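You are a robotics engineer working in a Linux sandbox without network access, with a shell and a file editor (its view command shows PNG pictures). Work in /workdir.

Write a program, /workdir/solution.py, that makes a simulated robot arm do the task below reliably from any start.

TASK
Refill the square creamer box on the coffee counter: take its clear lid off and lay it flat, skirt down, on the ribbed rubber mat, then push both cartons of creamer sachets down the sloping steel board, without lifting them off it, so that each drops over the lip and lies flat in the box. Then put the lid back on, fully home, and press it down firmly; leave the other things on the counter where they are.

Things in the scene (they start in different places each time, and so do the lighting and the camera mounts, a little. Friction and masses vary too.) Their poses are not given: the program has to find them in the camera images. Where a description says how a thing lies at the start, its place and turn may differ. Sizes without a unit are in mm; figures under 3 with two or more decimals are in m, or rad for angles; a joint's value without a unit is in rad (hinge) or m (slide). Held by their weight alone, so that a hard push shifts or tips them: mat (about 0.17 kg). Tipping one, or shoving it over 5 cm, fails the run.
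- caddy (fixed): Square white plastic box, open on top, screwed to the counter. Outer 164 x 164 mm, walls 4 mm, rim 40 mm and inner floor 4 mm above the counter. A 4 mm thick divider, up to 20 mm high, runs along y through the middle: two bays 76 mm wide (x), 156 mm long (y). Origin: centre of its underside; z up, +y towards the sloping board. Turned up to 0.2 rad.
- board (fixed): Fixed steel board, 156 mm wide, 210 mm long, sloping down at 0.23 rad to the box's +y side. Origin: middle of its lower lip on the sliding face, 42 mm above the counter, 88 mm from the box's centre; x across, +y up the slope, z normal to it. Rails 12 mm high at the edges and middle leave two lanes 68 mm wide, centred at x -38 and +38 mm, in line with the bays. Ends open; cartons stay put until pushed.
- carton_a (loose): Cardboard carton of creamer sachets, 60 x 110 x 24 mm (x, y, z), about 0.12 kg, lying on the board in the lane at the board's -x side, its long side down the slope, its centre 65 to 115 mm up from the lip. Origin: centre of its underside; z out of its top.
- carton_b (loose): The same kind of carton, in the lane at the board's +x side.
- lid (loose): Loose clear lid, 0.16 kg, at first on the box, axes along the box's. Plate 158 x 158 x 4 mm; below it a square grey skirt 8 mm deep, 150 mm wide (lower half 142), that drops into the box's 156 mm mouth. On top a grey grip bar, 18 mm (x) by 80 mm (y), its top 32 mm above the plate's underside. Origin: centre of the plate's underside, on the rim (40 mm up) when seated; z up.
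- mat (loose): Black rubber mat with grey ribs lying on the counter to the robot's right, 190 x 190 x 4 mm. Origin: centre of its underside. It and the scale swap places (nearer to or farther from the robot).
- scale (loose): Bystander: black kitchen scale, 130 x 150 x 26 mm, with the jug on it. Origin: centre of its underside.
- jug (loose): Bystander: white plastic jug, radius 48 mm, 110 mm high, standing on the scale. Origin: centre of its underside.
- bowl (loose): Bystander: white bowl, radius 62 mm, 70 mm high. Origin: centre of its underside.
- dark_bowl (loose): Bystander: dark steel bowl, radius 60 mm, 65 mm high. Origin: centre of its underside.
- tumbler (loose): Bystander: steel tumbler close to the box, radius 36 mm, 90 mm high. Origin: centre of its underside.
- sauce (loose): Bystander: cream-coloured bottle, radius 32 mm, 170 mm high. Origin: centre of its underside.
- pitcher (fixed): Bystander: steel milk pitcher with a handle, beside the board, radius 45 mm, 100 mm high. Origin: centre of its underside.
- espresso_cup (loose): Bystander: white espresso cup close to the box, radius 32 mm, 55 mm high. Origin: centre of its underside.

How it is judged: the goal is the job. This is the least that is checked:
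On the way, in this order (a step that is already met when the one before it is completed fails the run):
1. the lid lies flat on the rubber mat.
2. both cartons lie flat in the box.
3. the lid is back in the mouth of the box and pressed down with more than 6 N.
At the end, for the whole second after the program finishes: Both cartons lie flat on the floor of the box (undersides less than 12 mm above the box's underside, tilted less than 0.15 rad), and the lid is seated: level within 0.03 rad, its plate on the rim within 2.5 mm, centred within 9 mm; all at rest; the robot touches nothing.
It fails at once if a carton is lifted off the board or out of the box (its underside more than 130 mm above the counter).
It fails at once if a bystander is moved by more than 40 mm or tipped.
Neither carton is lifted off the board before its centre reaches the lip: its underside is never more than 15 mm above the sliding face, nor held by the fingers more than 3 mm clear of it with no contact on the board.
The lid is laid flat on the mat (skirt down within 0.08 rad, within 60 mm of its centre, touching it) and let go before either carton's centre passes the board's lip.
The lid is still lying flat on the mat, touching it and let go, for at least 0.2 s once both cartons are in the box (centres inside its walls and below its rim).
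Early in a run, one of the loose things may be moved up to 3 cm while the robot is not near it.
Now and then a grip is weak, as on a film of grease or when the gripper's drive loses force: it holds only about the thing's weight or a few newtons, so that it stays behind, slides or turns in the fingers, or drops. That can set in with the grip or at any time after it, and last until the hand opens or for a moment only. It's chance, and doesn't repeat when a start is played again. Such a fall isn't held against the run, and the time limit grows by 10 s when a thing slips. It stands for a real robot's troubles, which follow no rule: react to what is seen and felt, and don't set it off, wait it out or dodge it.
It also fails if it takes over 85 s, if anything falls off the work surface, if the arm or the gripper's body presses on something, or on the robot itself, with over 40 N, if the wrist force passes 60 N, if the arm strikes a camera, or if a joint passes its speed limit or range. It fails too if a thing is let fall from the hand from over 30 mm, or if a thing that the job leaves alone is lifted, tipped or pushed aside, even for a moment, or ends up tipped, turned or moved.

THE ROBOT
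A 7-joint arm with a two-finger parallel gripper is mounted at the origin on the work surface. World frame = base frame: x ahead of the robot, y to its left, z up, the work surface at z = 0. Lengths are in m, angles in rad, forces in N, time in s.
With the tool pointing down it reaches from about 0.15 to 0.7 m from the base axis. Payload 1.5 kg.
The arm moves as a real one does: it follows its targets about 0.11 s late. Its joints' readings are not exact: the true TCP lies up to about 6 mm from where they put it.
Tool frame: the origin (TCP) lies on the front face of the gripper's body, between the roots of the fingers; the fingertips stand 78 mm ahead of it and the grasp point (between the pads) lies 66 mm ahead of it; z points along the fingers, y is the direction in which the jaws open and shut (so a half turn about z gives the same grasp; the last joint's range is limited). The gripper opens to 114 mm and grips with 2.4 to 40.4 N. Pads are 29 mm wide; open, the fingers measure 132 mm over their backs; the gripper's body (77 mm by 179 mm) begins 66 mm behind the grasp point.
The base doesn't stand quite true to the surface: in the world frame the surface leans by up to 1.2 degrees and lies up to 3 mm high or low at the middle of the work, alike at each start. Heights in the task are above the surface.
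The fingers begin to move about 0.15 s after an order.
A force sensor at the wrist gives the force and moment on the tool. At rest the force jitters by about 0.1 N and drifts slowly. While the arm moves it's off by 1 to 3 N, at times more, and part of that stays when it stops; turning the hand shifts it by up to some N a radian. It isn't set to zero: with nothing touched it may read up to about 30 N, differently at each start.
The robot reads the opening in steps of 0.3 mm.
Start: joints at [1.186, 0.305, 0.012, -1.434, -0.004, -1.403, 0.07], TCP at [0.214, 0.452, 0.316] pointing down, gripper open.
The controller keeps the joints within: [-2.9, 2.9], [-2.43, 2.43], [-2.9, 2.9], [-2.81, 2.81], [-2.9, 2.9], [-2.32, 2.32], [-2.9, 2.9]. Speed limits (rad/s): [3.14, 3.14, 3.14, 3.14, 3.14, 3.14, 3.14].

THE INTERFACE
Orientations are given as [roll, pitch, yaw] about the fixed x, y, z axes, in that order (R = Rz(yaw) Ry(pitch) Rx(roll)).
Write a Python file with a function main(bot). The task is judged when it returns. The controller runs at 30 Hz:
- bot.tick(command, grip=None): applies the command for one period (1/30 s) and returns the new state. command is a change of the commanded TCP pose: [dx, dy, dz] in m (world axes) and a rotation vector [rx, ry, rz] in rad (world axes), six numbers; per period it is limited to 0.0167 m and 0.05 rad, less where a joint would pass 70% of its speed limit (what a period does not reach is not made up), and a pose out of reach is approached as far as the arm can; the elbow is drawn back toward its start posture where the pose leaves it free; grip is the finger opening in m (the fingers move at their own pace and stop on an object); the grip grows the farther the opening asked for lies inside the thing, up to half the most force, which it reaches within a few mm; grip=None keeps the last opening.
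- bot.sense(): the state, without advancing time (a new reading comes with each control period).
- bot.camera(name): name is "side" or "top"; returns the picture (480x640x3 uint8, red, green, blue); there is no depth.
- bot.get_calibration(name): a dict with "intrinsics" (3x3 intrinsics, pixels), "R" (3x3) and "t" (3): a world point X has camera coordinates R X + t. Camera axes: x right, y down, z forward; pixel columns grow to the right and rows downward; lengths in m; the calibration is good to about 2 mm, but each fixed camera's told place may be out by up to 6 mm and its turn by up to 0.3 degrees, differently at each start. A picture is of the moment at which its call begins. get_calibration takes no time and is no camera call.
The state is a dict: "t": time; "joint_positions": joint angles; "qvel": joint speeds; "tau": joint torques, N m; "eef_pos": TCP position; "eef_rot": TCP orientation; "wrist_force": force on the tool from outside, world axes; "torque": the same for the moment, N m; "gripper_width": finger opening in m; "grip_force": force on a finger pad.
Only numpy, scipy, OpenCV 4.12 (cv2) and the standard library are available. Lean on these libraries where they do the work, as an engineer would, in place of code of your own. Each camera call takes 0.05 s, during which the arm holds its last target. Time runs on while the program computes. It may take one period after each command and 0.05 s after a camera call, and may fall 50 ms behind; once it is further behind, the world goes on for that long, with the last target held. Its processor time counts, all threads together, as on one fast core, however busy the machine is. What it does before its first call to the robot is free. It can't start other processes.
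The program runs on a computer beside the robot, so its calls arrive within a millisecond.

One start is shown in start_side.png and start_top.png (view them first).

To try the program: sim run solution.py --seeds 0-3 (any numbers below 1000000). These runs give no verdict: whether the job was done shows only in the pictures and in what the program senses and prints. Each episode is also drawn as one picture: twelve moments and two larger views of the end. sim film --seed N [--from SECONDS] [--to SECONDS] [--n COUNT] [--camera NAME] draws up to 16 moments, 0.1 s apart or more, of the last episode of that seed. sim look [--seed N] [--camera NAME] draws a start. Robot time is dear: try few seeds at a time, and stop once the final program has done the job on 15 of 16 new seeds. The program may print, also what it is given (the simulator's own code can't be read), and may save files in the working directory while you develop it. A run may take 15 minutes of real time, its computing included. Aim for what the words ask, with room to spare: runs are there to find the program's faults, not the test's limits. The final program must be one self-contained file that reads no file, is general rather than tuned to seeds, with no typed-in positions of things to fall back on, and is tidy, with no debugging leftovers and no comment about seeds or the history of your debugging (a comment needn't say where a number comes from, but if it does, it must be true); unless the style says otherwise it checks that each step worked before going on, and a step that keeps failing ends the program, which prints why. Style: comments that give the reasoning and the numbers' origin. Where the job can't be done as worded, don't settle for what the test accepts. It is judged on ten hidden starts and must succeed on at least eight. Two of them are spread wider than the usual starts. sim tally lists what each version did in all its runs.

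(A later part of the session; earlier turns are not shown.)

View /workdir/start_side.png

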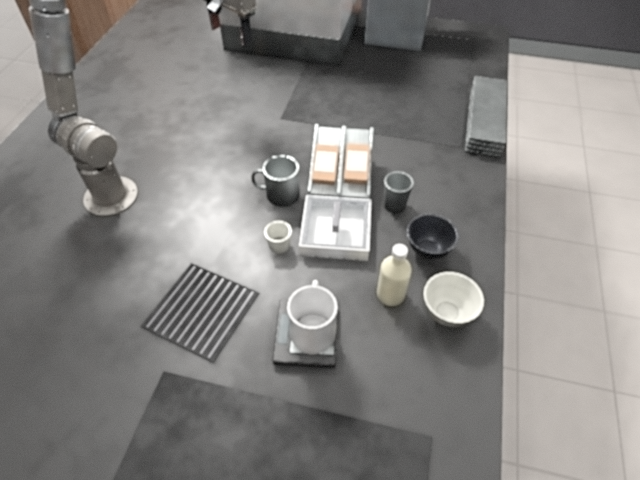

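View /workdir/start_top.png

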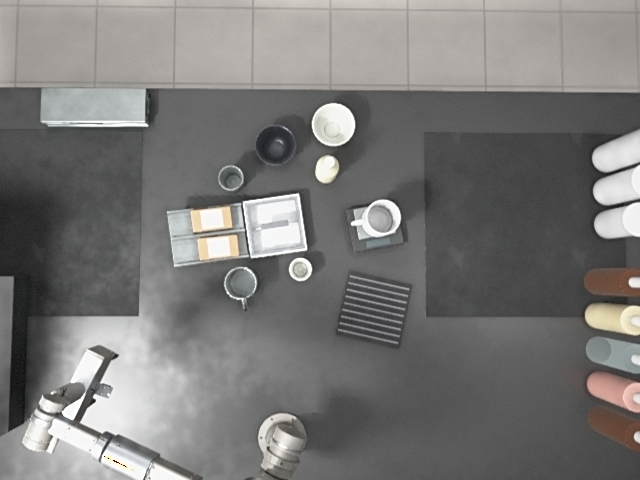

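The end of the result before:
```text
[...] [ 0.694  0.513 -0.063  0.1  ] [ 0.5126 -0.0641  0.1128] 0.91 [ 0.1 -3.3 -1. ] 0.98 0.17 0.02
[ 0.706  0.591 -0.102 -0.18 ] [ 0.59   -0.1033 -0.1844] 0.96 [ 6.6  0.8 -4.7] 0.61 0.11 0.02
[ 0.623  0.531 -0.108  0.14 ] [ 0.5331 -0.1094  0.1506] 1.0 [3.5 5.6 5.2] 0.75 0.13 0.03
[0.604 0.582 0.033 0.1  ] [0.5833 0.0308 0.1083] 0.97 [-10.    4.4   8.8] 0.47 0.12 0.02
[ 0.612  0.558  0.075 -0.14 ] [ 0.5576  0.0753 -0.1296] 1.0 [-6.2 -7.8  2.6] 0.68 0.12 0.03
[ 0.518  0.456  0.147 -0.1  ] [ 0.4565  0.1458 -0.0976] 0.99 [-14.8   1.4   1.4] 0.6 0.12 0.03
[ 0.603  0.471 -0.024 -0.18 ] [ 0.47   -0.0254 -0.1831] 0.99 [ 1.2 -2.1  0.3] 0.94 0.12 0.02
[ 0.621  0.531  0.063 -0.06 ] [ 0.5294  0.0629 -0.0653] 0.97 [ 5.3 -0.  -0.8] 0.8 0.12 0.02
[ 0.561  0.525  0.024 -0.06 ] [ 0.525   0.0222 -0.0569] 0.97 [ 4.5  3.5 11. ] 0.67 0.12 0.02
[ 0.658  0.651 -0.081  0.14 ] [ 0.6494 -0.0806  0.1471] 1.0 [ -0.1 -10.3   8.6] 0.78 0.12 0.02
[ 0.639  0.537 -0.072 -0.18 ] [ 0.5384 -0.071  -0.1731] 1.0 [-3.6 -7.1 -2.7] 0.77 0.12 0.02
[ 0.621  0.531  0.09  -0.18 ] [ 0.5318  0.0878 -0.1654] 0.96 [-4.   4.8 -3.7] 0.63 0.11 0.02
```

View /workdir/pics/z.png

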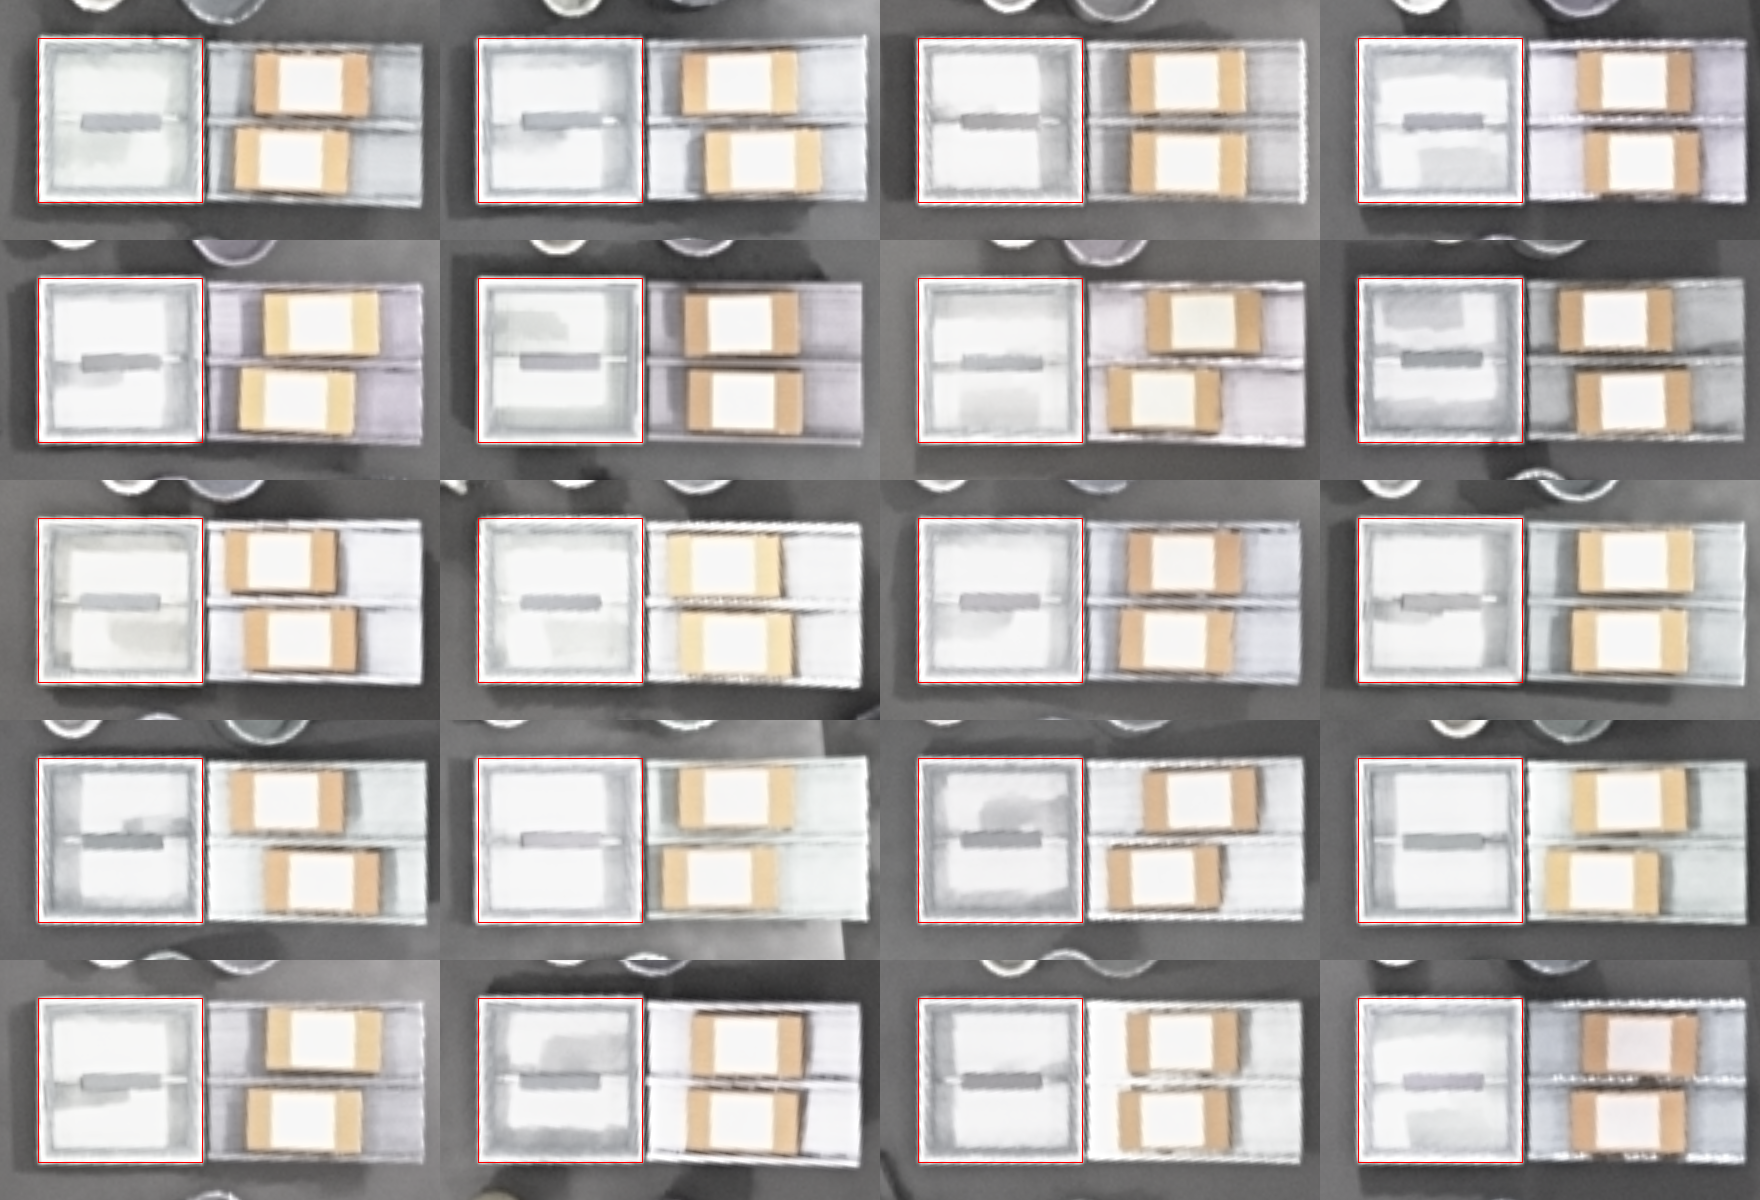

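```bash
cd /workdir; cat > dev/arm0.py <<'E'
import pickle
class Arm:
    def __init__(s,bot):
        s.bot=bot; s.s=bot.sense(); s.p=s.s['eef_pos'].copy(); s.R=Rotation.from_euler('xyz',s.s['eef_rot']); s.log=[]; s.tag=''; s.pics={}
    def step(s,p,R=None,grip=None):
        R=s.R if R is None else R
        s.s=s.bot.tick(np.r_[p-s.p,(R*s.R.inv()).as_rotvec()],grip); s.p=np.array(p); s.R=R
        s.log.append(dict(s.s,cmd=s.p,tag=s.tag))
    def wait(s,t,grip=None):
        for _ in range(round(t*30)): s.step(s.p,grip=grip)
    def move(s,tip,yaw,v=.3,grip=None):
        R1=Rotation.from_euler('xyz',[np.pi,0,yaw]); p1=np.array(tip)+[0,0,.078]
        p0,R0=s.p,s.R; w=(R1*R0.inv()).as_rotvec(); d=np.linalg.norm(p1-p0)
        n=int(30*max(1.57*d/v,1.57*np.linalg.norm(w)/1.2,2.2*np.sqrt(d/1.0),.2))+1
        for i in range(1,n+1):
            u=(1-np.cos(np.pi*i/n))/2
            s.step(p0+u*(p1-p0),Rotation.from_rotvec(u*w)*R0,grip)
    def touch(s,d,v,lim,dist):
        s.wait(.3); f0=np.mean([l['wrist_force'] for l in s.log[-4:]],0)
        for i in range(int(dist/v*30)):
            s.step(s.p+np.array(d)*v/30)
            if -(s.s['wrist_force']-f0)@d>lim: return True
    def snap(s,k): s.pics[k]={c:s.bot.camera(c) for c in('top','side')}; s.pics[k]['s']=s.s
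    def save(s,n): pickle.dump(dict(log=s.log,pics=s.pics,cal={c:s.bot.get_calibration(c) for c in('top','side')}),open(f'/workdir/data/{n}.pkl','wb'))
E
cat > dev/e1.py <<'E'
def main(bot):
    a=Arm(bot); a.snap('start')
    v=View(a.pics['start']['top'],bot.get_calibration('top')); w=View(a.pics['start']['side'],bot.get_calibration('side'))
    p,_=fit(v,box_edges,coarse_box(v)[1:]); p2,_=fit(w,box_edges,p,(8,4,2,2)); m=np.array(coarse_mat(v)[1:])
    b=(p+p2)/2; b[2]=p[2]; print(p,p2,m)
    yaw=b[2]+np.pi/2
    a.tag='go'; a.move([b[0],b[1],.2],yaw,grip=.07); a.wait(.5); a.snap('above')
    a.move([b[0],b[1],.06],yaw); a.tag='touch'; a.touch(np.array([0,0,-1.]),.015,3,.03); a.wait(.6); print(a.s['eef_pos'],a.p)
    a.tag='up'; a.move(a.p-[0,0,.078-.007],yaw); a.wait(.3)
    a.tag='close'
    for g in np.arange(.07,.008,-.001): a.step(a.p,grip=g)
    a.wait(.6); a.snap('grip'); z=a.p[2]-.078
    a.tag='lift'; a.move([b[0],b[1],.2],yaw); a.wait(.6); a.snap('lift')
    a.tag='carry'; y2=m[2]+np.pi/2; a.move([m[0],m[1],.2],y2); a.move([m[0],m[1],z-.028+.015],y2)
    a.tag='touch2'; a.touch(np.array([0,0,-1.]),.015,3,.03); a.wait(.5); print(a.s['eef_pos'],a.p)
    a.tag='open'; a.wait(.8,grip=.06); a.move([m[0],m[1],.2],y2)
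    a.tag='toboard'; q=place(b,on_board([-.038,.195,.0])); a.move([q[0],q[1],.2],yaw,grip=0); a.wait(.3); a.snap('mat')
    a.move(q+[0,0,.025],yaw); a.tag='touch3'; a.touch(np.array([0,0,-1.]),.015,3,.04); a.wait(.3); print(a.s['eef_pos']-q-[0,0,.078])
    dz=a.s['eef_pos'][2]-.078-q[2]
    a.move(q+[0,0,dz+.008],yaw); a.wait(.2); a.snap('push0'); a.tag='push'
    a.move(place(b,on_board([-.038,.0,.0]))+[0,0,dz+.008],yaw,v=.08)
    a.move(place(b,np.array([-.038,.06,.049]))+[0,0,dz],yaw,v=.05); a.wait(.3);a.snap('push1')
    a.tag='away';a.move(place(b,np.array([-.038,.06,.2])),yaw); a.move([.3,.35,.24],yaw); a.wait(.3); a.snap('end')
    a.save('e1')
E
cat dev/vis.py dev/arm0.py dev/e1.py > dev/run.py; sim run dev/run.py --seeds 0; ls pics
cat > dev/pl.py <<'E'
import pickle,sys,numpy as np
np.set_printoptions(precision=2,suppress=True,linewidth=200)
d=pickle.load(open(f'data/{sys.argv[1]}.pkl','rb')); L=d['log']; f0=L[0]['wrist_force']; t0=L[0]['torque']
for l in L[::int(sys.argv[2])]:
    if len(sys.argv)<4 or l['tag'] in sys.argv[3:]:
        print(f"{l['t']:.2f}",l['tag'],(l['eef_pos']*1000).round(1),((l['cmd']-l['eef_pos'])*1000).round(1),l['wrist_force']-f0,l['torque']-t0,round(l['gripper_width']*1000,1),round(l['grip_force'],1))
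E
python3 dev/pl.py e1 4
```

```text
seed 0: ran (34.67 s, 0.27 s of it while the program computed)
  peaks (forces smoothed over 0.04 s; joint_speed as a share of its limit): {'wrist_N': 17.82, 'joint_speed': 0.31}
  printed:
    [ 0.4463325   0.07520328 -0.08678207] [ 0.44243149  0.07971839 -0.07169899] [ 0.342      -0.33       -0.13079633]
    [0.44765613 0.07686827 0.12209489] [0.444382   0.07746083 0.118     ]
    [ 0.34520028 -0.33064239  0.09653382] [ 0.342 -0.33   0.093]
    [ 0.00298408 -0.00061869  0.00529828]
seed 0 drawn, picture: /workdir/pics/film_21_0.png
1 run
film_21_0.png
look_1.png
look_2.png
m_side.png
m_top.png
z.png
0.40 go [211.2 452.4 314.3] [ 0.1 -0.2 -0. ] [0. 0. 0.] [0. 0. 0.] 114.2 0.0
0.53 go [211.2 452.3 314.8] [ 2.9 -4.6 -1. ] [-0.17  0.37 -0.41] [ 0.   -0.01 -0.  ] 113.7 0.0
0.67 go [215.9 446.4 315.4] [ 4.7 -9.1 -2.6] [-0.31  0.75  0.18] [0.02 0.01 0.01] 101.9 0.0
0.80 go [224.8 433.9 314.5] [  5.7 -12.5  -3.2] [-0.55  0.64 -0.34] [ 0.03  0.02 -0.01] 87.1 0.0
0.93 go [235.9 416.6 313. ] [  7.6 -16.2  -3.7] [-0.39  0.26 -0.91] [0.04 0.02 0.01] 72.8 0.0
1.07 go [249.7 394.7 311. ] [  9.6 -19.5  -4.2] [-0.38  1.26 -0.07] [0.02 0.   0.  ] 70.3 0.0
1.20 go [266.1 368.5 308.6] [ 11.1 -22.2  -4.6] [ 0.44  1.08 -0.47] [ 0.03 -0.    0.  ] 70.0 0.0
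1.33 go [284.5 339.  305.8] [ 12.3 -24.2  -4.9] [-1.1   0.56 -0.38] [ 0.02  0.01 -0.01] 70.0 0.0
1.47 go [304.4 307.1 302.8] [ 12.9 -25.4  -5.1] [-0.13  0.29 -0.34] [ 0.03 -0.    0.  ] 70.0 0.0
1.60 go [325.1 273.9 299.7] [ 13.1 -25.8  -5.1] [-0.13  1.05  0.02] [ 0.03 -0.01 -0.  ] 70.0 0.0
1.73 go [346.  240.4 296.4] [ 12.8 -25.3  -5.1] [ 0.56  0.79 -0.35] [ 0.04 -0.01 -0.  ] 70.0 0.0
1.87 go [366.  207.2 295.1] [ 12.3 -23.6  -6.8] [0.2  0.02 0.17] [ 0.02 -0.    0.  ] 70.0 0.0
2.00 go [384.  175.3 291.2] [ 12.4 -20.5  -5.7] [-0.09 -0.01 -0.13] [ 0.03 -0.03 -0.01] 70.0 0.0
2.13 go [400.5 145.5 287.7] [ 11.5 -16.1  -4.7] [-0.46  0.3   0.16] [ 0.03 -0.03 -0.  ] 70.0 0.0
2.27 go [415.9 121.2 285.4] [  9.2 -12.7  -4.4] [-0.39  0.45  0.28] [ 0.04 -0.    0.  ] 70.0 0.0
2.40 go [428.1 101.3 283.5] [ 6.9 -8.7 -4. ] [-0.1   0.02 -0.63] [ 0.04 -0.02  0.01] 70.0 0.0
2.53 go [437.2  85.7 282.2] [ 4.3 -3.5 -3.7] [-1.25 -0.12  0.1 ] [ 0.04 -0.01  0.  ] 70.0 0.0
2.67 go [443.4  76.8 281.3] [ 0.9  0.9 -3.3] [-0.23 -0.02 -0.29] [ 0.03 -0.01 -0.  ] 70.0 0.0
2.80 go [446.2  75.6 280.6] [-1.9  1.9 -2.6] [-0.03 -0.   -0.4 ] [ 0.05 -0.01  0.01] 70.0 0.0
2.93 go [446.8  76.8 280.2] [-2.5  0.7 -2.2] [-0.11  0.18 -0.18] [ 0.05 -0.01 -0.  ] 70.0 0.0
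3.07 go [447.2  78.3 280. ] [-2.8 -0.8 -2. ] [-0.03  0.21 -0.19] [ 0.05 -0.02  0.  ] 70.0 0.0
3.20 go [447.7  78.5 279.8] [-3.3 -1.1 -1.8] [-0.27 -0.18 -0.13] [ 0.04 -0.02  0.01] 70.0 0.0
3.43 go [448.6  77.5 279.1] [-4.2 -0.1 -9.8] [-0.4   0.12  0.71] [ 0.05 -0.    0.  ] 70.0 0.0
3.57 go [448.8  77.  268.3] [ -4.5   0.5 -22.8] [-0.24 -0.61  0.68] [ 0.05 -0.01  0.  ] 70.0 0.0
3.70 go [448.2  76.6 242.5] [ -3.8   0.8 -30.1] [-0.26 -0.22  0.61] [ 0.06 -0.   -0.01] 70.0 0.0
3.83 go [448.   76.7 208.9] [ -3.7   0.7 -30.7] [ 0.23 -0.1   0.34] [ 0.06 -0.    0.  ] 70.0 0.0
3.97 go [447.9  76.8 176. ] [ -3.5   0.7 -24.6] [-0.4   0.11 -0.85] [ 0.06 -0.01  0.  ] 70.0 0.0
4.10 go [447.6  76.7 152. ] [ -3.2   0.8 -13.4] [-0.07 -0.25 -0.77] [ 0.06 -0.01 -0.  ] 70.0 0.0
4.23 touch [447.6  76.7 142.3] [-3.2  0.7 -4.3] [-0.09 -0.16 -0.38] [ 0.05 -0.01  0.01] 70.0 0.0
4.37 touch [447.8  77.  141.1] [-3.4  0.4 -3.1] [-0.33  0.2  -0.35] [ 0.07 -0.01  0.01] 70.0 0.0
4.50 touch [447.7  77.  140.6] [-3.3  0.5 -3.6] [-0.12  0.08 -0.08] [ 0.05 -0.01 -0.  ] 70.0 0.0
4.63 touch [447.6  76.9 139. ] [-3.2  0.5 -4. ] [-0.22  0.26 -0.06] [ 0.05 -0.01  0.  ] 70.0 0.0
4.77 touch [447.5  76.9 136.8] [-3.1  0.6 -3.8] [-0.46 -0.15 -0.12] [ 0.06 -0.   -0.  ] 70.0 0.0
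4.90 touch [447.5  76.9 134.6] [-3.1  0.6 -3.6] [-0.13  0.11 -0.08] [ 0.06 -0.01  0.  ] 70.0 0.0
5.03 touch [447.4  76.9 132.6] [-3.1  0.6 -3.6] [-0.21  0.06 -0.16] [ 0.07 -0.01  0.  ] 70.0 0.0
5.17 touch [447.5  76.9 130.6] [-3.1  0.6 -3.6] [-0.55 -0.44 -0.14] [ 0.05 -0.01  0.  ] 70.0 0.0
5.30 touch [447.5  76.8 128.6] [-3.1  0.6 -3.6] [-0.03  0.11 -0.17] [ 0.05 -0.01 -0.  ] 70.0 0.0
5.43 touch [447.5  76.9 126.6] [-3.1  0.6 -3.6] [-0.23  0.11 -0.1 ] [ 0.06 -0.01  0.  ] 70.0 0.0
5.57 touch [447.5  76.9 124.6] [-3.1  0.6 -3.6] [-0.34 -0.09  0.09] [ 0.05 -0.02  0.  ] 70.0 0.0
5.70 touch [447.5  76.9 122.6] [-3.1  0.6 -3.6] [-0.31  0.04 -0.02] [ 0.06 -0.01  0.  ] 70.0 0.0
5.83 touch [447.5  76.8 122.2] [-3.2  0.7 -4.2] [-1.03  0.39  9.56] [0.22 0.56 0.  ] 70.0 4.9
5.97 touch [447.6  76.9 122.2] [-3.2  0.6 -4.2] [-1.55  0.31 12.11] [0.24 0.74 0.  ] 70.0 6.0
6.10 touch [447.6  76.9 122.1] [-3.2  0.6 -4.1] [-1.75  0.65 13.44] [ 0.26  0.84 -0.01] 70.0 6.7
6.23 touch [447.6  76.9 122.1] [-3.2  0.6 -4.1] [-2.07  0.48 14.77] [ 0.27  0.92 -0.01] 70.0 7.4
6.37 touch [447.7  76.9 122.1] [-3.3  0.6 -4.1] [-2.53  0.49 16.18] [ 0.29  0.99 -0.01] 70.0 8.1
6.50 up [447.7  76.9 122.1] [-3.3  0.6  0.1] [-2.2   0.55 13.33] [0.25 0.84 0.  ] 70.0 6.7
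6.63 up [447.5  76.9 122.7] [-3.1  0.6  2.3] [-0.23  0.34 -0.11] [ 0.07 -0.03 -0.01] 70.0 0.0
6.77 up [446.6  76.6 124. ] [-2.2  0.9  1. ] [-0.37  0.09 -0.25] [ 0.06 -0.01  0.  ] 70.0 0.0
6.90 up [446.5  76.6 125. ] [-2.1  0.9 -0. ] [-0.48  0.18  0.18] [ 0.07 -0.02 -0.  ] 70.0 0.0
7.03 close [446.6  76.6 125.8] [-2.2  0.9 -0.8] [-0.2  -0.07 -0.26] [ 0.06 -0.01 -0.  ] 70.0 0.0
7.17 close [446.7  76.6 126.3] [-2.3  0.8 -1.3] [-0.31  0.37  0.01] [ 0.06 -0.02 -0.01] 68.3 0.0
7.30 close [447.   76.7 126.7] [-2.6  0.8 -1.7] [-0.2   0.19 -0.29] [ 0.06 -0.02  0.  ] 64.5 0.0
7.43 close [447.3  76.8 126.9] [-2.9  0.7 -1.9] [-0.21  0.11 -0.23] [ 0.05 -0.02 -0.  ] 60.5 0.0
7.57 close [447.4  76.8 127. ] [-3.   0.7 -2. ] [-0.13  0.11 -0.23] [ 0.05 -0.02  0.  ] 56.5 0.0
7.70 close [447.5  76.8 127.1] [-3.1  0.6 -2.1] [-0.14  0.13 -0.26] [ 0.06 -0.02 -0.  ] 52.5 0.0
7.83 close [447.6  76.9 127.1] [-3.2  0.6 -2.1] [-0.16  0.19 -0.19] [ 0.05 -0.03  0.  ] 48.4 0.0
7.97 close [447.7  76.9 127.2] [-3.3  0.6 -2.2] [-0.12  0.15 -0.33] [ 0.06 -0.03 -0.01] 44.4 0.0
8.10 close [447.7  76.9 127.2] [-3.3  0.5 -2.2] [ 0.08  0.39 -0.16] [ 0.07 -0.03  0.01] 40.4 0.0
8.23 close [447.8  76.9 127.3] [-3.4  0.5 -2.3] [ 0.01  0.21 -0.13] [ 0.06 -0.02  0.01] 36.4 0.0
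8.37 close [447.9  77.  127.3] [-3.5  0.5 -2.3] [-0.13  0.06 -0.28] [ 0.06 -0.02 -0.  ] 32.4 0.0
8.50 close [448.   77.  127.4] [-3.6  0.5 -2.4] [ 0.    0.24 -0.2 ] [ 0.06 -0.02 -0.  ] 28.4 0.0
8.63 close [448.   77.  127.4] [-3.6  0.5 -2.4] [-0.1   0.08 -0.37] [ 0.06 -0.01  0.  ] 24.3 0.0
8.77 close [448.1  77.  127.5] [-3.7  0.5 -2.5] [-0.09  0.15 -0.26] [ 0.05 -0.    0.  ] 20.3 0.0
8.90 close [447.6  76.9 127.5] [-3.2  0.6 -2.5] [-0.3   0.17 -0.63] [ 0.05  0.01 -0.  ] 17.8 20.1
9.03 close [447.6  76.9 127.5] [-3.2  0.6 -2.5] [-0.14  0.22  0.48] [ 0.06  0.01 -0.  ] 17.8 20.1
9.17 close [447.5  76.9 127.5] [-3.1  0.6 -2.5] [-0.12  0.26  0.95] [0.07 0.03 0.  ] 17.8 20.1
9.30 close [447.5  76.9 127.5] [-3.1  0.6 -2.5] [-0.05  0.28  1.53] [ 0.1   0.04 -0.05] 17.8 20.1
9.43 close [447.5  76.9 127.5] [-3.1  0.6 -2.5] [0.01 0.41 2.21] [ 0.11  0.04 -0.09] 17.8 20.1
9.57 close [447.5  76.9 127.5] [-3.1  0.6 -2.5] [-0.17  0.46  2.93] [ 0.12  0.08 -0.1 ] 17.8 20.1
9.80 lift [447.5  76.8 127.5] [-3.1  0.6  2.5] [0.04 0.28 0.51] [ 0.1   0.07 -0.05] 17.8 20.1
9.93 lift [445.3  76.3 133.7] [-0.9  1.1 17.1] [-0.88  0.66 -3.13] [0.08 0.01 0.1 ] 17.8 20.1
10.07 lift [443.8  75.9 156.8] [ 0.5  1.5 26.4] [-0.13  0.61 -2.81] [ 0.05 -0.03 -0.01] 17.8 20.1
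10.20 lift [446.   76.1 190.5] [-1.6  1.4 29.3] [-0.15  0.89 -2.39] [ 0.07 -0.06  0.  ] 17.8 20.1
10.33 lift [446.2  76.3 226.6] [-1.8  1.1 25.7] [ 0.2  -0.04 -1.8 ] [ 0.07 -0.01 -0.  ] 17.8 20.1
10.47 lift [446.5  76.5 256.8] [-2.1  0.9 16.2] [ 0.37  0.6  -0.83] [ 0.06 -0.03 -0.01] 17.8 20.1
10.60 lift [446.5  76.6 274.3] [-2.2  0.9  3.7] [ 0.09 -0.1  -0.44] [ 0.05 -0.01  0.  ] 17.8 20.1
10.73 lift [446.6  76.7 278.2] [-2.2  0.8 -0.2] [-0.21  0.02 -1.5 ] [ 0.05 -0.    0.  ] 17.8 20.1
10.87 lift [446.9  76.8 278.9] [-2.5  0.7 -0.9] [-0.33  0.12 -1.37] [ 0.06 -0.02  0.  ] 17.8 20.1
11.00 lift [447.2  76.8 279.3] [-2.8  0.7 -1.3] [-0.07  0.22 -1.71] [ 0.05 -0.01 -0.  ] 17.8 20.1
11.13 lift [447.3  76.8 279.6] [-3.   0.6 -1.6] [-0.3  -0.1  -1.63] [0.05 0.   0.01] 17.8 20.1
11.37 carry [447.4  76.8 280. ] [-3.6 -1.4 -2. ] [-0.58  0.23 -1.7 ] [ 0.07 -0.   -0.  ] 17.8 20.1
11.50 carry [447.6  74.2 281.4] [-6.  -8.  -3.4] [-0.28  0.63 -2.04] [ 0.1  -0.01  0.  ] 17.8 20.1
11.63 carry [445.1  63.4 281.6] [ -7.6 -13.2  -3.6] [-0.26  0.18 -0.6 ] [ 0.08 -0.01 -0.  ] 17.8 20.1
11.77 carry [440.1  45.  280.9] [ -8.2 -17.3  -2.9] [-0.3   0.11 -1.42] [ 0.09 -0.    0.  ] 17.8 20.1
11.90 carry [434.1  21.  280.9] [ -9.3 -21.3  -2.9] [ 0.39  0.17 -1.51] [ 0.08 -0.02  0.  ] 17.8 20.1
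12.03 carry [426.8  -8.3 281. ] [-10.2 -24.7  -3. ] [-0.29 -0.06 -1.98] [ 0.09 -0.02 -0.01] 17.8 20.1
12.17 carry [418.5 -41.7 281.1] [-10.8 -27.1  -3.1] [-0.21  0.23 -2.23] [ 0.07 -0.01  0.01] 17.8 20.1
12.30 carry [409.3 -78.3 281.1] [-11.2 -28.6  -3.1] [-0.45  0.63 -1.77] [ 0.07 -0.01 -0.  ] 17.8 20.1
12.43 carry [ 398.3 -116.4  281.5] [-10.  -29.3  -3.5] [-0.53  0.82 -0.64] [ 0.07 -0.03 -0.01] 17.8 20.1
12.57 carry [ 385.8 -154.1  281.1] [ -7.1 -29.5  -3.1] [-0.85  1.93 -1.47] [ 0.07  0.04 -0.01] 17.8 20.1
12.70 carry [ 376.9 -191.6  281.3] [ -7.2 -28.   -3.3] [-0.34 -0.78 -1.36] [ 0.04 -0.02  0.01] 17.8 20.1
12.83 carry [ 368.  -226.7  281.3] [ -6.5 -25.5  -3.3] [-0.92  0.19 -0.87] [ 0.03 -0.01 -0.01] 17.8 20.1
12.97 carry [ 359.5 -258.8  281.4] [ -5.  -21.4  -3.4] [ 0.35 -0.11 -0.57] [ 0.03 -0.01  0.  ] 17.8 20.1
13.10 carry [ 352.1 -286.6  281.4] [ -3.2 -16.1  -3.4] [ 0.09  0.71 -1.8 ] [ 0.04 -0.02 -0.01] 17.8 20.1
13.23 carry [ 346.2 -309.1  281.6] [-1.4 -9.7 -3.6] [-0.3  -0.41 -1.69] [-0.02  0.01 -0.01] 17.8 20.1
13.37 carry [ 342.8 -323.4  281.6] [-0.3 -4.6 -3.6] [-0.4  -0.02 -1.57] [ 0.    0.03 -0.01] 17.8 20.1
13.50 carry [ 343. -330.  281.] [-1.  -0.  -3.5] [-0.48  0.06 -1.42] [ 0.01 -0.   -0.01] 17.8 20.1
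13.63 carry [ 344.2 -330.4  279. ] [ -2.2   0.4 -14.6] [-0.98  0.66 -0.03] [0.11 0.07 0.  ] 17.8 20.1
13.77 carry [ 347.9 -331.5  262.6] [ -5.9   1.5 -26.1] [-0.01 -0.55  0.31] [-0.02 -0.07  0.  ] 17.8 20.1
13.90 carry [ 347.5 -329.5  232.4] [ -5.5  -0.5 -32.5] [-1.21 -0.2  -0.55] [0.08 0.04 0.  ] 17.8 20.1
14.03 carry [ 347.8 -329.7  195.1] [ -5.8  -0.3 -32.9] [-0.73  0.48 -0.87] [ 0.06 -0.01 -0.  ] 17.8 20.1
14.17 carry [ 347.6 -329.4  158.5] [ -5.6  -0.6 -27. ] [-0.26  0.65 -1.04] [ 0.05 -0.01  0.  ] 17.8 20.1
14.30 carry [ 347.4 -329.2  130.4] [ -5.4  -0.8 -16.2] [-0.16  0.49 -1.93] [ 0.05 -0.    0.01] 17.8 20.1
14.43 touch2 [ 347.1 -329.2  116.6] [-5.1 -0.8 -4.6] [-0.18  0.07 -2.61] [ 0.04 -0.01 -0.  ] 17.8 20.1
14.57 touch2 [ 346.6 -330.   114.7] [-4.6 -0.  -2.7] [-0.16 -0.17 -1.15] [ 0.03 -0.01 -0.  ] 17.8 20.1
14.70 touch2 [ 345.7 -330.3  113.7] [-3.7  0.3 -2.2] [-0.1   0.16 -1.4 ] [ 0.05 -0.01 -0.  ] 17.8 20.1
14.83 touch2 [ 345.2 -330.5  112.7] [-3.2  0.5 -3.2] [-0.37  0.13 -1.43] [ 0.05 -0.01  0.  ] 17.8 20.1
14.97 touch2 [ 345.2 -330.7  111.5] [-3.2  0.7 -4. ] [-0.25  0.14 -1.16] [ 0.05 -0.01  0.01] 17.8 20.1
15.10 touch2 [ 345.2 -330.8  110. ] [-3.2  0.8 -4.5] [-0.19  0.38 -0.99] [ 0.04 -0.01  0.  ] 17.8 20.1
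15.23 touch2 [ 345.2 -330.7  107.7] [-3.2  0.7 -4.2] [-0.04 -0.03 -1.3 ] [ 0.05 -0.01  0.01] 17.8 20.1
15.37 touch2 [ 345.1 -330.7  105.4] [-3.1  0.7 -3.9] [-0.19  0.04 -1.47] [ 0.04 -0.01 -0.  ] 17.8 20.1
15.50 touch2 [ 345.1 -330.6  103.2] [-3.1  0.6 -3.7] [-0.21 -0.07 -1.2 ] [ 0.05 -0.    0.02] 17.8 20.1
15.63 touch2 [ 345.1 -330.6  101.1] [-3.1  0.6 -3.6] [ 0.15  0.08 -1.34] [ 0.05 -0.02 -0.01] 17.8 20.1
15.77 touch2 [ 345.1 -330.6   99.1] [-3.1  0.6 -3.6] [ 0.05  0.15 -1.22] [ 0.05 -0.01 -0.  ] 17.8 20.1
15.90 touch2 [ 345.1 -330.6   97.1] [-3.1  0.6 -3.6] [-0.14  0.29 -1.37] [ 0.05 -0.01 -0.  ] 17.8 20.1
16.03 touch2 [ 345.1 -330.6   96.6] [-3.1  0.6 -3.6] [-1.63  2.77  7.83] [0.37 0.14 0.  ] 17.8 20.1
16.17 touch2 [ 345.1 -330.6   96.6] [-3.1  0.6 -3.6] [-2.21  3.67 11.33] [ 0.48  0.21 -0.  ] 17.8 20.2
16.30 touch2 [ 345.1 -330.6   96.6] [-3.1  0.6 -3.6] [-2.46  4.13 14.07] [0.6  0.27 0.02] 17.8 20.2
16.43 touch2 [ 345.2 -330.6   96.5] [-3.2  0.6 -3.5] [-3.1   4.65 16.73] [0.7  0.32 0.03] 17.8 20.2
16.57 open [ 345.2 -330.7   96.5] [-3.2  0.7 -3.5] [-2.94  5.09 16.94] [0.71 0.33 0.03] 17.8 20.2
16.70 open [ 345.9 -332.3   94.7] [-3.9  2.3 -1.7] [-0.19 -0.01 -0.02] [ 0.02 -0.03 -0.  ] 26.6 0.0
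16.83 open [ 344.3 -330.4   94.2] [-2.3  0.4 -1.2] [-0.58  0.74  0.07] [ 0.1   0.03 -0.  ] 41.2 0.0
16.97 open [ 345.2 -330.1   94. ] [-3.2  0.1 -1. ] [-0.04 -0.01 -0.19] [ 0.05 -0.03 -0.01] 56.0 0.0
17.10 open [ 344.8 -330.1   93.7] [-2.8  0.1 -0.7] [0.01 0.16 0.2 ] [ 0.04 -0.02  0.  ] 59.7 0.0
17.23 open [ 344.7 -330.2   93.6] [-2.7  0.2 -0.6] [-0.17 -0.15  0.13] [ 0.04 -0.02 -0.  ] 60.0 0.0
17.37 open [ 344.8 -330.4   95.1] [-2.8  0.4  5.9] [-0.07 -0.15 -0.72] [ 0.04 -0.03  0.01] 60.0 0.0
17.50 open [ 343.1 -328.9  106. ] [-1.1 -1.1 17.6] [-0.22  0.41 -1.1 ] [ 0.04 -0.02 -0.  ] 60.0 0.0
17.63 open [ 343.1 -329.1  131.2] [-1.1 -0.9 25.7] [ 0.08  1.04 -1.28] [ 0.04 -0.03 -0.01] 60.0 0.0
17.77 open [ 343.2 -329.6  165.9] [-1.2 -0.4 29.2] [-0.6   0.16 -0.97] [ 0.04 -0.02  0.  ] 60.0 0.0
17.90 open [ 343.6 -329.6  204.2] [-1.6 -0.4 27.6] [-0.02  0.96 -0.36] [ 0.04 -0.02 -0.01] 60.0 0.0
18.03 open [ 343.8 -329.7  239.3] [-1.8 -0.3 21. ] [-0.73  0.13  0.36] [ 0.04 -0.02 -0.  ] 60.0 0.0
18.17 open [ 343.8 -329.7  265.3] [-1.8 -0.3 10.7] [-0.21 -0.04 -0.04] [ 0.03 -0.02  0.  ] 60.0 0.0
18.30 toboard [ 343.8 -329.7  277.8] [-1.7  0.3  0.2] [ 0.33 -0.02  0.64] [ 0.04 -0.02  0.  ] 60.0 0.0
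18.43 toboard [ 344.4 -328.9  279.4] [-1.7  4.  -1.4] [-0.53  0.12 -0.15] [ 0.05 -0.01  0.01] 57.5 0.0
18.57 toboard [ 345.7 -326.9  281.1] [-1.8 11.  -3.1] [-0.3   0.12  0.23] [ 0.04 -0.01  0.  ] 44.2 0.0
18.70 toboard [ 346.3 -315.3  280.7] [-0.7 12.9 -2.7] [ 0.18 -0.22 -0.36] [ 0.04 -0.02 -0.  ] 29.1 0.0
18.83 toboard [ 348.6 -299.9  280.4] [-0.8 15.1 -2.4] [-0.37  0.75 -0.02] [ 0.03 -0.02  0.  ] 14.1 0.0
18.97 toboard [ 351.4 -280.7  280.3] [-0.8 17.5 -2.3] [-0.41  0.1  -0.47] [ 0.04 -0.01 -0.  ] 1.8 0.0
19.10 toboard [ 354.5 -258.   280.4] [-0.7 20.1 -2.4] [-0.45 -0.23  0.09] [0.03 0.   0.  ] 0.5 0.0
19.23 toboard [ 357.9 -231.9  280.5] [-0.4 22.6 -2.5] [-1.21  0.15  0.2 ] [ 0.04 -0.01  0.  ] 0.5 0.0
19.37 toboard [ 361.7 -202.6  280.6] [-0.1 24.8 -2.6] [-0.3  -0.28 -0.87] [ 0.04 -0.02 -0.  ] 0.5 0.0
19.50 toboard [ 365.9 -170.4  280.6] [ 0.1 26.8 -2.6] [-0.13  0.06 -0.05] [ 0.03 -0.01  0.  ] 0.5 0.0
19.63 toboard [ 370.3 -135.8  280.7] [ 0.4 28.4 -2.7] [-0.69  0.68 -0.05] [ 0.04 -0.    0.  ] 0.5 0.0
19.77 toboard [375.  -99.3 280.7] [ 0.5 29.7 -2.7] [-0.22 -0.4   0.16] [0.05 0.   0.  ] 0.5 0.0
19.90 toboard [379.9 -61.2 280.8] [ 0.7 30.5 -2.8] [-1.38 -0.6   0.04] [ 0.04 -0.02 -0.  ] 0.5 0.0
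20.03 toboard [384.9 -21.9 280.8] [ 0.7 30.7 -2.8] [-0.45 -0.25 -0.26] [ 0.04 -0.01 -0.  ] 0.5 0.0
20.17 toboard [388.7  18.1 280.6] [ 2.  30.3 -2.6] [-0.11 -0.78  0.02] [ 0.05 -0.01  0.  ] 0.5 0.0
20.30 toboard [392.   57.9 280.6] [ 3.8 29.6 -2.6] [-0.03  0.34  0.18] [ 0.04 -0.02  0.  ] 0.5 0.0
20.43 toboard [397.   96.6 280.8] [ 3.7 29.  -2.8] [-0.5   0.4   0.22] [ 0.05 -0.01  0.01] 0.5 0.0
20.57 toboard [401.7 134.3 280.9] [ 3.7 28.1 -2.9] [-0.19  0.14 -0.16] [ 0.06 -0.01  0.  ] 0.5 0.0
20.70 toboard [406.4 170.5 281. ] [ 3.5 26.5 -3. ] [ 0.37  0.1  -0.85] [ 0.06 -0.    0.01] 0.5 0.0
20.83 toboard [411.5 205.1 281.1] [ 2.6 24.1 -3.1] [-0.24  0.13  0.2 ] [ 0.06 -0.03  0.01] 0.5 0.0
20.97 toboard [415.3 236.7 281.2] [ 2.6 21.9 -3.2] [ 0.23 -0.52 -0.65] [ 0.07 -0.    0.  ] 0.5 0.0
21.10 toboard [418.8 265.5 281.3] [ 2.4 19.3 -3.3] [0.37 0.35 0.1 ] [ 0.06 -0.01  0.  ] 0.5 0.0
21.23 toboard [421.9 290.8 281.4] [ 2.2 16.5 -3.4] [ 0.73 -0.13 -0.18] [ 0.06 -0.   -0.  ] 0.5 0.0
21.37 toboard [424.8 312.2 281.4] [ 1.8 13.7 -3.4] [-0.39  0.3   0.19] [ 0.08 -0.01 -0.  ] 0.5 0.0
21.50 toboard [427.3 329.5 281.5] [ 1.1 11.  -3.5] [-0.19  0.14 -0.4 ] [ 0.06 -0.02 -0.  ] 0.5 0.0
21.63 toboard [429.8 343.1 281.1] [-0.1  7.5 -3.1] [-0.1   0.41 -0.31] [ 0.08 -0.01  0.01] 0.5 0.0
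21.77 toboard [432.  351.8 280.5] [-1.5  4.5 -2.5] [0.08 0.87 0.28] [ 0.08 -0.01 -0.01] 0.5 0.0
21.90 toboard [433.5 355.9 280.2] [-2.9  1.6 -2.2] [-0.2   0.23  0.13] [ 0.06 -0.04  0.01] 0.5 0.0
22.03 toboard [433.8 356.6 280.1] [-3.2  1.  -2.1] [-0.3   0.18  0.14] [ 0.06 -0.    0.  ] 0.5 0.0
22.17 toboard [433.9 356.6 280.1] [-3.3  1.  -2.1] [-0.39  0.1   0.01] [ 0.06 -0.01  0.  ] 0.5 0.0
22.40 toboard [433.8 356.7 279.5] [ -3.2   0.9 -10. ] [-0.56  0.29  0.24] [ 0.06  0.   -0.  ] 0.5 0.0
22.53 toboard [435.2 358.  268.9] [ -4.6  -0.4 -21.5] [-0.26  0.31  0.7 ] [ 0.05 -0.    0.01] 0.5 0.0
22.67 toboard [434.8 358.7 244.9] [ -4.2  -1.2 -24.9] [-0.2   0.08  0.36] [ 0.05 -0.01  0.01] 0.5 0.0
22.80 toboard [433.6 360.3 218.1] [ -3.   -2.7 -20.2] [-0.65  0.71 -0.67] [ 0.09  0.02 -0.  ] 0.5 0.0
22.93 toboard [433.5 360.  198.5] [-2.9 -2.4 -9.1] [-0.64  1.12 -0.53] [ 0.06 -0.02 -0.  ] 0.5 0.0
23.07 touch3 [433.6 358.7 192.4] [-3.  -1.2 -3. ] [-0.52 -0.04  0.12] [ 0.05 -0.01 -0.01] 0.5 0.0
23.20 touch3 [433.8 357.9 192.2] [-3.2 -0.3 -2.7] [-0.58  0.3   0.05] [ 0.05  0.   -0.01] 0.5 0.0
23.33 touch3 [433.7 357.4 191.6] [-3.1  0.2 -3.7] [-0.29  0.37  0.12] [ 0.07  0.   -0.01] 0.5 0.0
23.47 touch3 [433.8 357.3 190. ] [-3.2  0.2 -4. ] [-0.32  0.05  0.08] [ 0.07 -0.01  0.  ] 0.5 0.0
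23.60 touch3 [433.8 357.1 187.7] [-3.2  0.4 -3.8] [0.07 0.14 0.02] [ 0.06 -0.01  0.  ] 0.5 0.0
23.73 touch3 [433.7 357.  185.6] [-3.1  0.5 -3.7] [-0.33 -0.04  0.12] [ 0.05 -0.01  0.01] 0.5 0.0
23.87 touch3 [433.7 357.  183.6] [-3.1  0.5 -3.6] [-0.32  0.25 -0.01] [ 0.06 -0.01  0.  ] 0.5 0.0
24.00 touch3 [433.7 357.  181.6] [-3.1  0.6 -3.6] [-0.43  0.1  -0.12] [ 0.06 -0.01 -0.  ] 0.5 0.0
24.13 touch3 [433.7 357.  179.5] [-3.1  0.6 -3.6] [-0.05  0.24 -0.05] [ 0.06 -0.02  0.01] 0.5 0.0
24.27 touch3 [433.7 357.  177.5] [-3.1  0.6 -3.6] [0.03 0.16 0.18] [ 0.06 -0.01  0.  ] 0.5 0.0
24.40 touch3 [433.7 357.  175.5] [-3.1  0.6 -3.6] [-0.21  0.04  0.12] [ 0.05 -0.01  0.  ] 0.5 0.0
24.53 touch3 [433.7 357.  173.6] [-3.1  0.6 -3.6] [-0.37  0.07  0.26] [ 0.07 -0.01  0.01] 0.5 0.0
24.67 touch3 [433.7 357.  171.5] [-3.1  0.6 -3.6] [-0.54  0.46  0.14] [ 0.08  0.   -0.01] 0.5 0.0
24.80 touch3 [433.7 357.  170. ] [-3.1  0.6 -4. ] [-0.63  0.7   2.66] [0.1  0.08 0.01] 0.5 1.0
24.93 touch3 [433.7 357.  169.8] [-3.1  0.6 -4.3] [-0.94  0.47  6.89] [0.18 0.09 0.  ] 0.5 3.4
25.07 touch3 [433.6 357.  169.8] [-3.   0.6 -4.3] [-0.69  0.49  7.27] [0.19 0.09 0.01] 0.5 3.5
25.20 touch3 [433.6 357.  169.8] [-3.   0.6 -2.5] [-0.73  0.39  7.56] [0.19 0.09 0.  ] 0.5 3.6
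25.33 touch3 [433.5 356.9 170. ] [-2.9  0.7  5.9] [0.7  1.21 0.33] [ 0.19 -0.16 -0.01] 0.5 0.2
25.47 touch3 [431.5 354.8 173.2] [-0.9  2.7  4.6] [-0.04  0.15 -0.02] [ 0.05 -0.02 -0.01] 0.5 0.0
25.60 touch3 [433.1 356.5 176.3] [-2.5  1.   1.4] [-0.26 -0.24 -0.22] [ 0.07 -0.   -0.  ] 0.5 0.0
25.83 push [433.6 356.8 178.7] [-3.   0.2 -1.1] [-0.15  0.1   0.14] [ 0.07 -0.01  0.  ] 0.5 0.0
25.97 push [433.8 356.2 179.6] [-3.3 -0.9 -2.4] [-0.39  0.11  0.19] [ 0.06 -0.01  0.01] 0.5 0.0
26.10 push [434.7 355.3 180.7] [-4.6 -2.8 -4.1] [0.07 0.28 0.53] [ 0.08 -0.04 -0.01] 0.5 0.0
26.23 push [433.6 352.3 179.5] [-3.8 -3.6 -3.8] [-0.31  0.14 -0.19] [ 0.06 -0.01 -0.  ] 0.5 0.0
26.37 push [432.5 348.3 178. ] [-3.  -4.5 -3.5] [-0.26 -0.15 -0.01] [ 0.07 -0.    0.  ] 0.5 0.0
26.50 push [432.  342.7 176.5] [-3.1 -4.7 -3.4] [-0.37  0.46  0.23] [ 0.07 -0.    0.  ] 0.5 0.0
26.63 push [431.7 336.2 175. ] [-3.4 -5.  -3.4] [-0.4   0.68 -0.15] [ 0.07 -0.01  0.  ] 0.5 0.0
26.77 push [431.2 329.  173.3] [-3.5 -5.3 -3.5] [-0.2   0.01 -0.2 ] [ 0.07 -0.01 -0.  ] 0.5 0.0
26.90 push [430.6 321.2 171.5] [-3.7 -5.7 -3.6] [-0.5   0.34 -0.25] [ 0.08 -0.01 -0.  ] 0.5 0.0
27.03 push [429.9 312.7 169.5] [-3.7 -6.2 -3.7] [-0.2   0.12  0.22] [ 0.08 -0.01 -0.01] 0.5 0.0
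27.17 push [429.1 303.7 167.3] [-3.7 -6.6 -3.8] [-0.4   0.32  0.05] [ 0.09 -0.02 -0.  ] 0.5 0.0
27.30 push [428.3 294.1 165.1] [-3.8 -6.9 -3.9] [ 0.14  0.2  -0.77] [ 0.08 -0.02 -0.  ] 0.5 0.0
27.43 push [427.4 284.3 162.8] [-3.8 -7.1 -3.9] [-0.18  0.22  0.2 ] [ 0.08 -0.02  0.01] 0.5 0.0
27.57 push [426.5 274.2 160.4] [-3.8 -7.3 -4. ] [-0.16  0.54 -0.  ] [ 0.08 -0.01  0.  ] 0.5 0.0
27.70 push [425.6 263.8 158. ] [-3.8 -7.3 -4. ] [-0.23  0.4  -0.27] [ 0.09 -0.02 -0.  ] 0.5 0.0
27.83 push [424.7 253.5 155.6] [-3.8 -7.2 -4. ] [-0.43  0.88 -0.13] [ 0.1  -0.02 -0.  ] 0.5 0.0
27.97 push [423.8 243.3 153.2] [-3.8 -7.1 -3.9] [-0.26  0.   -0.29] [ 0.07 -0.01  0.01] 0.5 0.0
28.10 push [423.  233.3 150.8] [-3.7 -6.8 -3.9] [0.17 0.34 0.12] [ 0.09 -0.01 -0.  ] 0.5 0.0
28.23 push [422.1 223.7 148.6] [-3.7 -6.5 -3.8] [-0.49  0.46 -0.22] [ 0.1  -0.02 -0.01] 0.5 0.1
28.37 push [421.4 214.5 146.5] [-3.7 -6.1 -3.8] [-0.38  0.57  0.35] [ 0.08 -0.01 -0.01] 0.5 0.0
28.50 push [420.6 205.8 144.3] [-3.6 -5.4 -3.5] [-0.6  -0.06 -0.02] [ 0.07 -0.    0.01] 0.5 0.0
28.63 push [419.9 198.  142.4] [-3.6 -5.  -3.4] [-0.01  0.97 -0.3 ] [ 0.14 -0.02 -0.01] 0.5 0.0
28.77 push [419.2 190.9 140.8] [-3.5 -4.5 -3.3] [-0.39  0.2  -0.05] [ 0.1  -0.02 -0.01] 0.5 0.1
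28.90 push [418.7 184.6 139.3] [-3.4 -3.7 -3.1] [-0.24  0.13  0.03] [ 0.09 -0.01  0.01] 0.5 0.1
29.03 push [418.2 179.2 138. ] [-3.4 -3.  -2.9] [-0.24  0.6  -0.06] [ 0.1  -0.01  0.01] 0.5 0.1
29.17 push [417.8 174.8 137. ] [-3.3 -2.1 -2.7] [ 0.12  0.06 -0.15] [ 0.1  -0.02 -0.  ] 0.5 0.1
29.30 push [417.5 171.5 136.2] [-3.2 -1.3 -2.5] [-0.31  0.38 -0.13] [ 0.1  -0.02  0.  ] 0.5 0.1
29.43 push [417.3 169.2 135.7] [-3.2 -0.5 -2.3] [-0.2   0.37  0.03] [ 0.1  -0.02  0.01] 0.5 0.1
29.57 push [417.2 168.  135.4] [-3.1  0.3 -2.1] [-0.34  0.41 -0.2 ] [ 0.11 -0.02  0.  ] 0.5 0.1
29.70 push [417.2 167.5 135.3] [-3.2 -1.4 -2.1] [ 0.04  0.71 -0.56] [ 0.11 -0.02 -0.  ] 0.5 0.1
29.83 push [416.9 164.5 135.2] [-3.4 -3.  -2.2] [-0.12  0.72 -0.14] [ 0.08 -0.02  0.  ] 0.5 0.0
29.97 push [416.5 159.3 135.1] [-3.5 -4.  -2.2] [ 0.06  0.77 -0.09] [ 0.08 -0.01  0.  ] 0.5 0.0
30.10 push [416.  153.  134.8] [-3.5 -4.  -2.2] [-0.46  0.03  0.35] [ 0.06 -0.01  0.01] 0.5 0.0
30.23 push [415.5 146.9 134.6] [-3.5 -3.1 -2.2] [-0.18  0.23 -0.33] [ 0.06 -0.01 -0.01] 0.5 0.0
30.37 push [415.1 142.2 134.5] [-3.3 -1.3 -2.2] [-0.06  0.2  -0.27] [ 0.06 -0.01 -0.  ] 0.5 0.0
30.50 push [415.  139.8 134.4] [-3.2  0.8 -2.1] [ 0.01  0.25 -0.11] [ 0.06 -0.02  0.01] 0.5 0.0
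30.63 push [415.  139.4 134.4] [-3.3  1.1 -2.1] [-0.28  0.1  -0.06] [ 0.07 -0.01 -0.01] 0.5 0.0
30.87 away [414.8 139.9 134.4] [-3.1  0.6 -1.5] [-0.14  0.08  0.29] [ 0.05 -0.02  0.  ] 0.5 0.0
31.00 away [413.3 139.5 136.2] [-1.6  1.1  9. ] [-0.14  0.34 -0.58] [ 0.06 -0.04 -0.  ] 0.5 0.0
31.13 away [411.4 138.6 151.2] [ 0.3  2.  20.1] [-0.07 -0.38 -0.58] [ 0.06 -0.03 -0.01] 0.5 0.0
31.27 away [413.2 138.9 179.4] [-1.5  1.6 25.8] [-0.13  1.02 -1.39] [ 0.06 -0.02 -0.01] 0.5 0.0
31.40 away [413.6 138.7 213.5] [-1.9  1.8 25.5] [-0.65 -0.25  0.08] [ 0.05 -0.02 -0.01] 0.5 0.0
31.53 away [413.8 138.4 246.1] [-2.1  2.1 19. ] [0.24 0.36 1.08] [ 0.07 -0.01 -0.  ] 0.5 0.0
31.67 away [413.8 138.7 269.4] [-2.1  1.8  8. ] [0.29 0.41 0.55] [ 0.06 -0.03 -0.  ] 0.5 0.0
31.80 away [413.9 139.2 278.7] [-3.9  4.6 -0.1] [ 0.09 -0.02  0.37] [ 0.05 -0.03  0.01] 0.5 0.0
31.93 away [412.1 141.3 280.4] [-9.5 16.3  0.9] [ 0.08 -1.02 -0.56] [-0.04 -0.05  0.01] 0.5 0.0
32.07 away [403.7 158.3 284.1] [-13.5  22.7   1.6] [ 0.13 -0.17  0.07] [-0.01 -0.04  0.01] 0.5 0.0
32.20 away [390.  185.8 288.5] [-16.   25.5   3. ] [-0.21 -0.06 -0.46] [ 0.04 -0.01 -0.  ] 0.5 0.0
32.33 away [373.3 216.5 294.3] [-17.4  28.8   3.7] [-0.15 -0.57 -1.  ] [ 0.06 -0.01  0.01] 0.5 0.0
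32.47 away [355.5 251.1 301. ] [-17.8  28.2   3.5] [-0.5   0.75  0.47] [ 0.08 -0.03  0.  ] 0.5 0.0
32.60 away [336.5 285.3 309.5] [-14.9  24.3   0.8] [-0.25 -0.62  0.59] [ 0.05 -0.01  0.01] 0.5 0.0
32.73 away [320.4 314.4 315.5] [-11.3  18.6  -0.8] [0.18 0.42 0.17] [ 0.06 -0.   -0.  ] 0.5 0.0
32.87 away [308.7 335.8 319.6] [-7.  11.  -2.2] [-0.07  0.1  -0.29] [0.09 0.02 0.01] 0.5 0.0
33.00 away [302.9 347.2 321.4] [-2.9  2.8 -3.4] [-0.59  0.55  0.32] [ 0.11  0.01 -0.  ] 0.5 0.0
33.13 away [301.9 349.8 320.9] [-1.9  0.2 -2.9] [-0.03  0.5  -0.2 ] [ 0.07 -0.   -0.  ] 0.5 0.0
33.27 away [302.9 349.2 320.4] [-2.9  0.8 -2.4] [0.25 0.05 0.04] [ 0.05 -0.02  0.  ] 0.5 0.0
```

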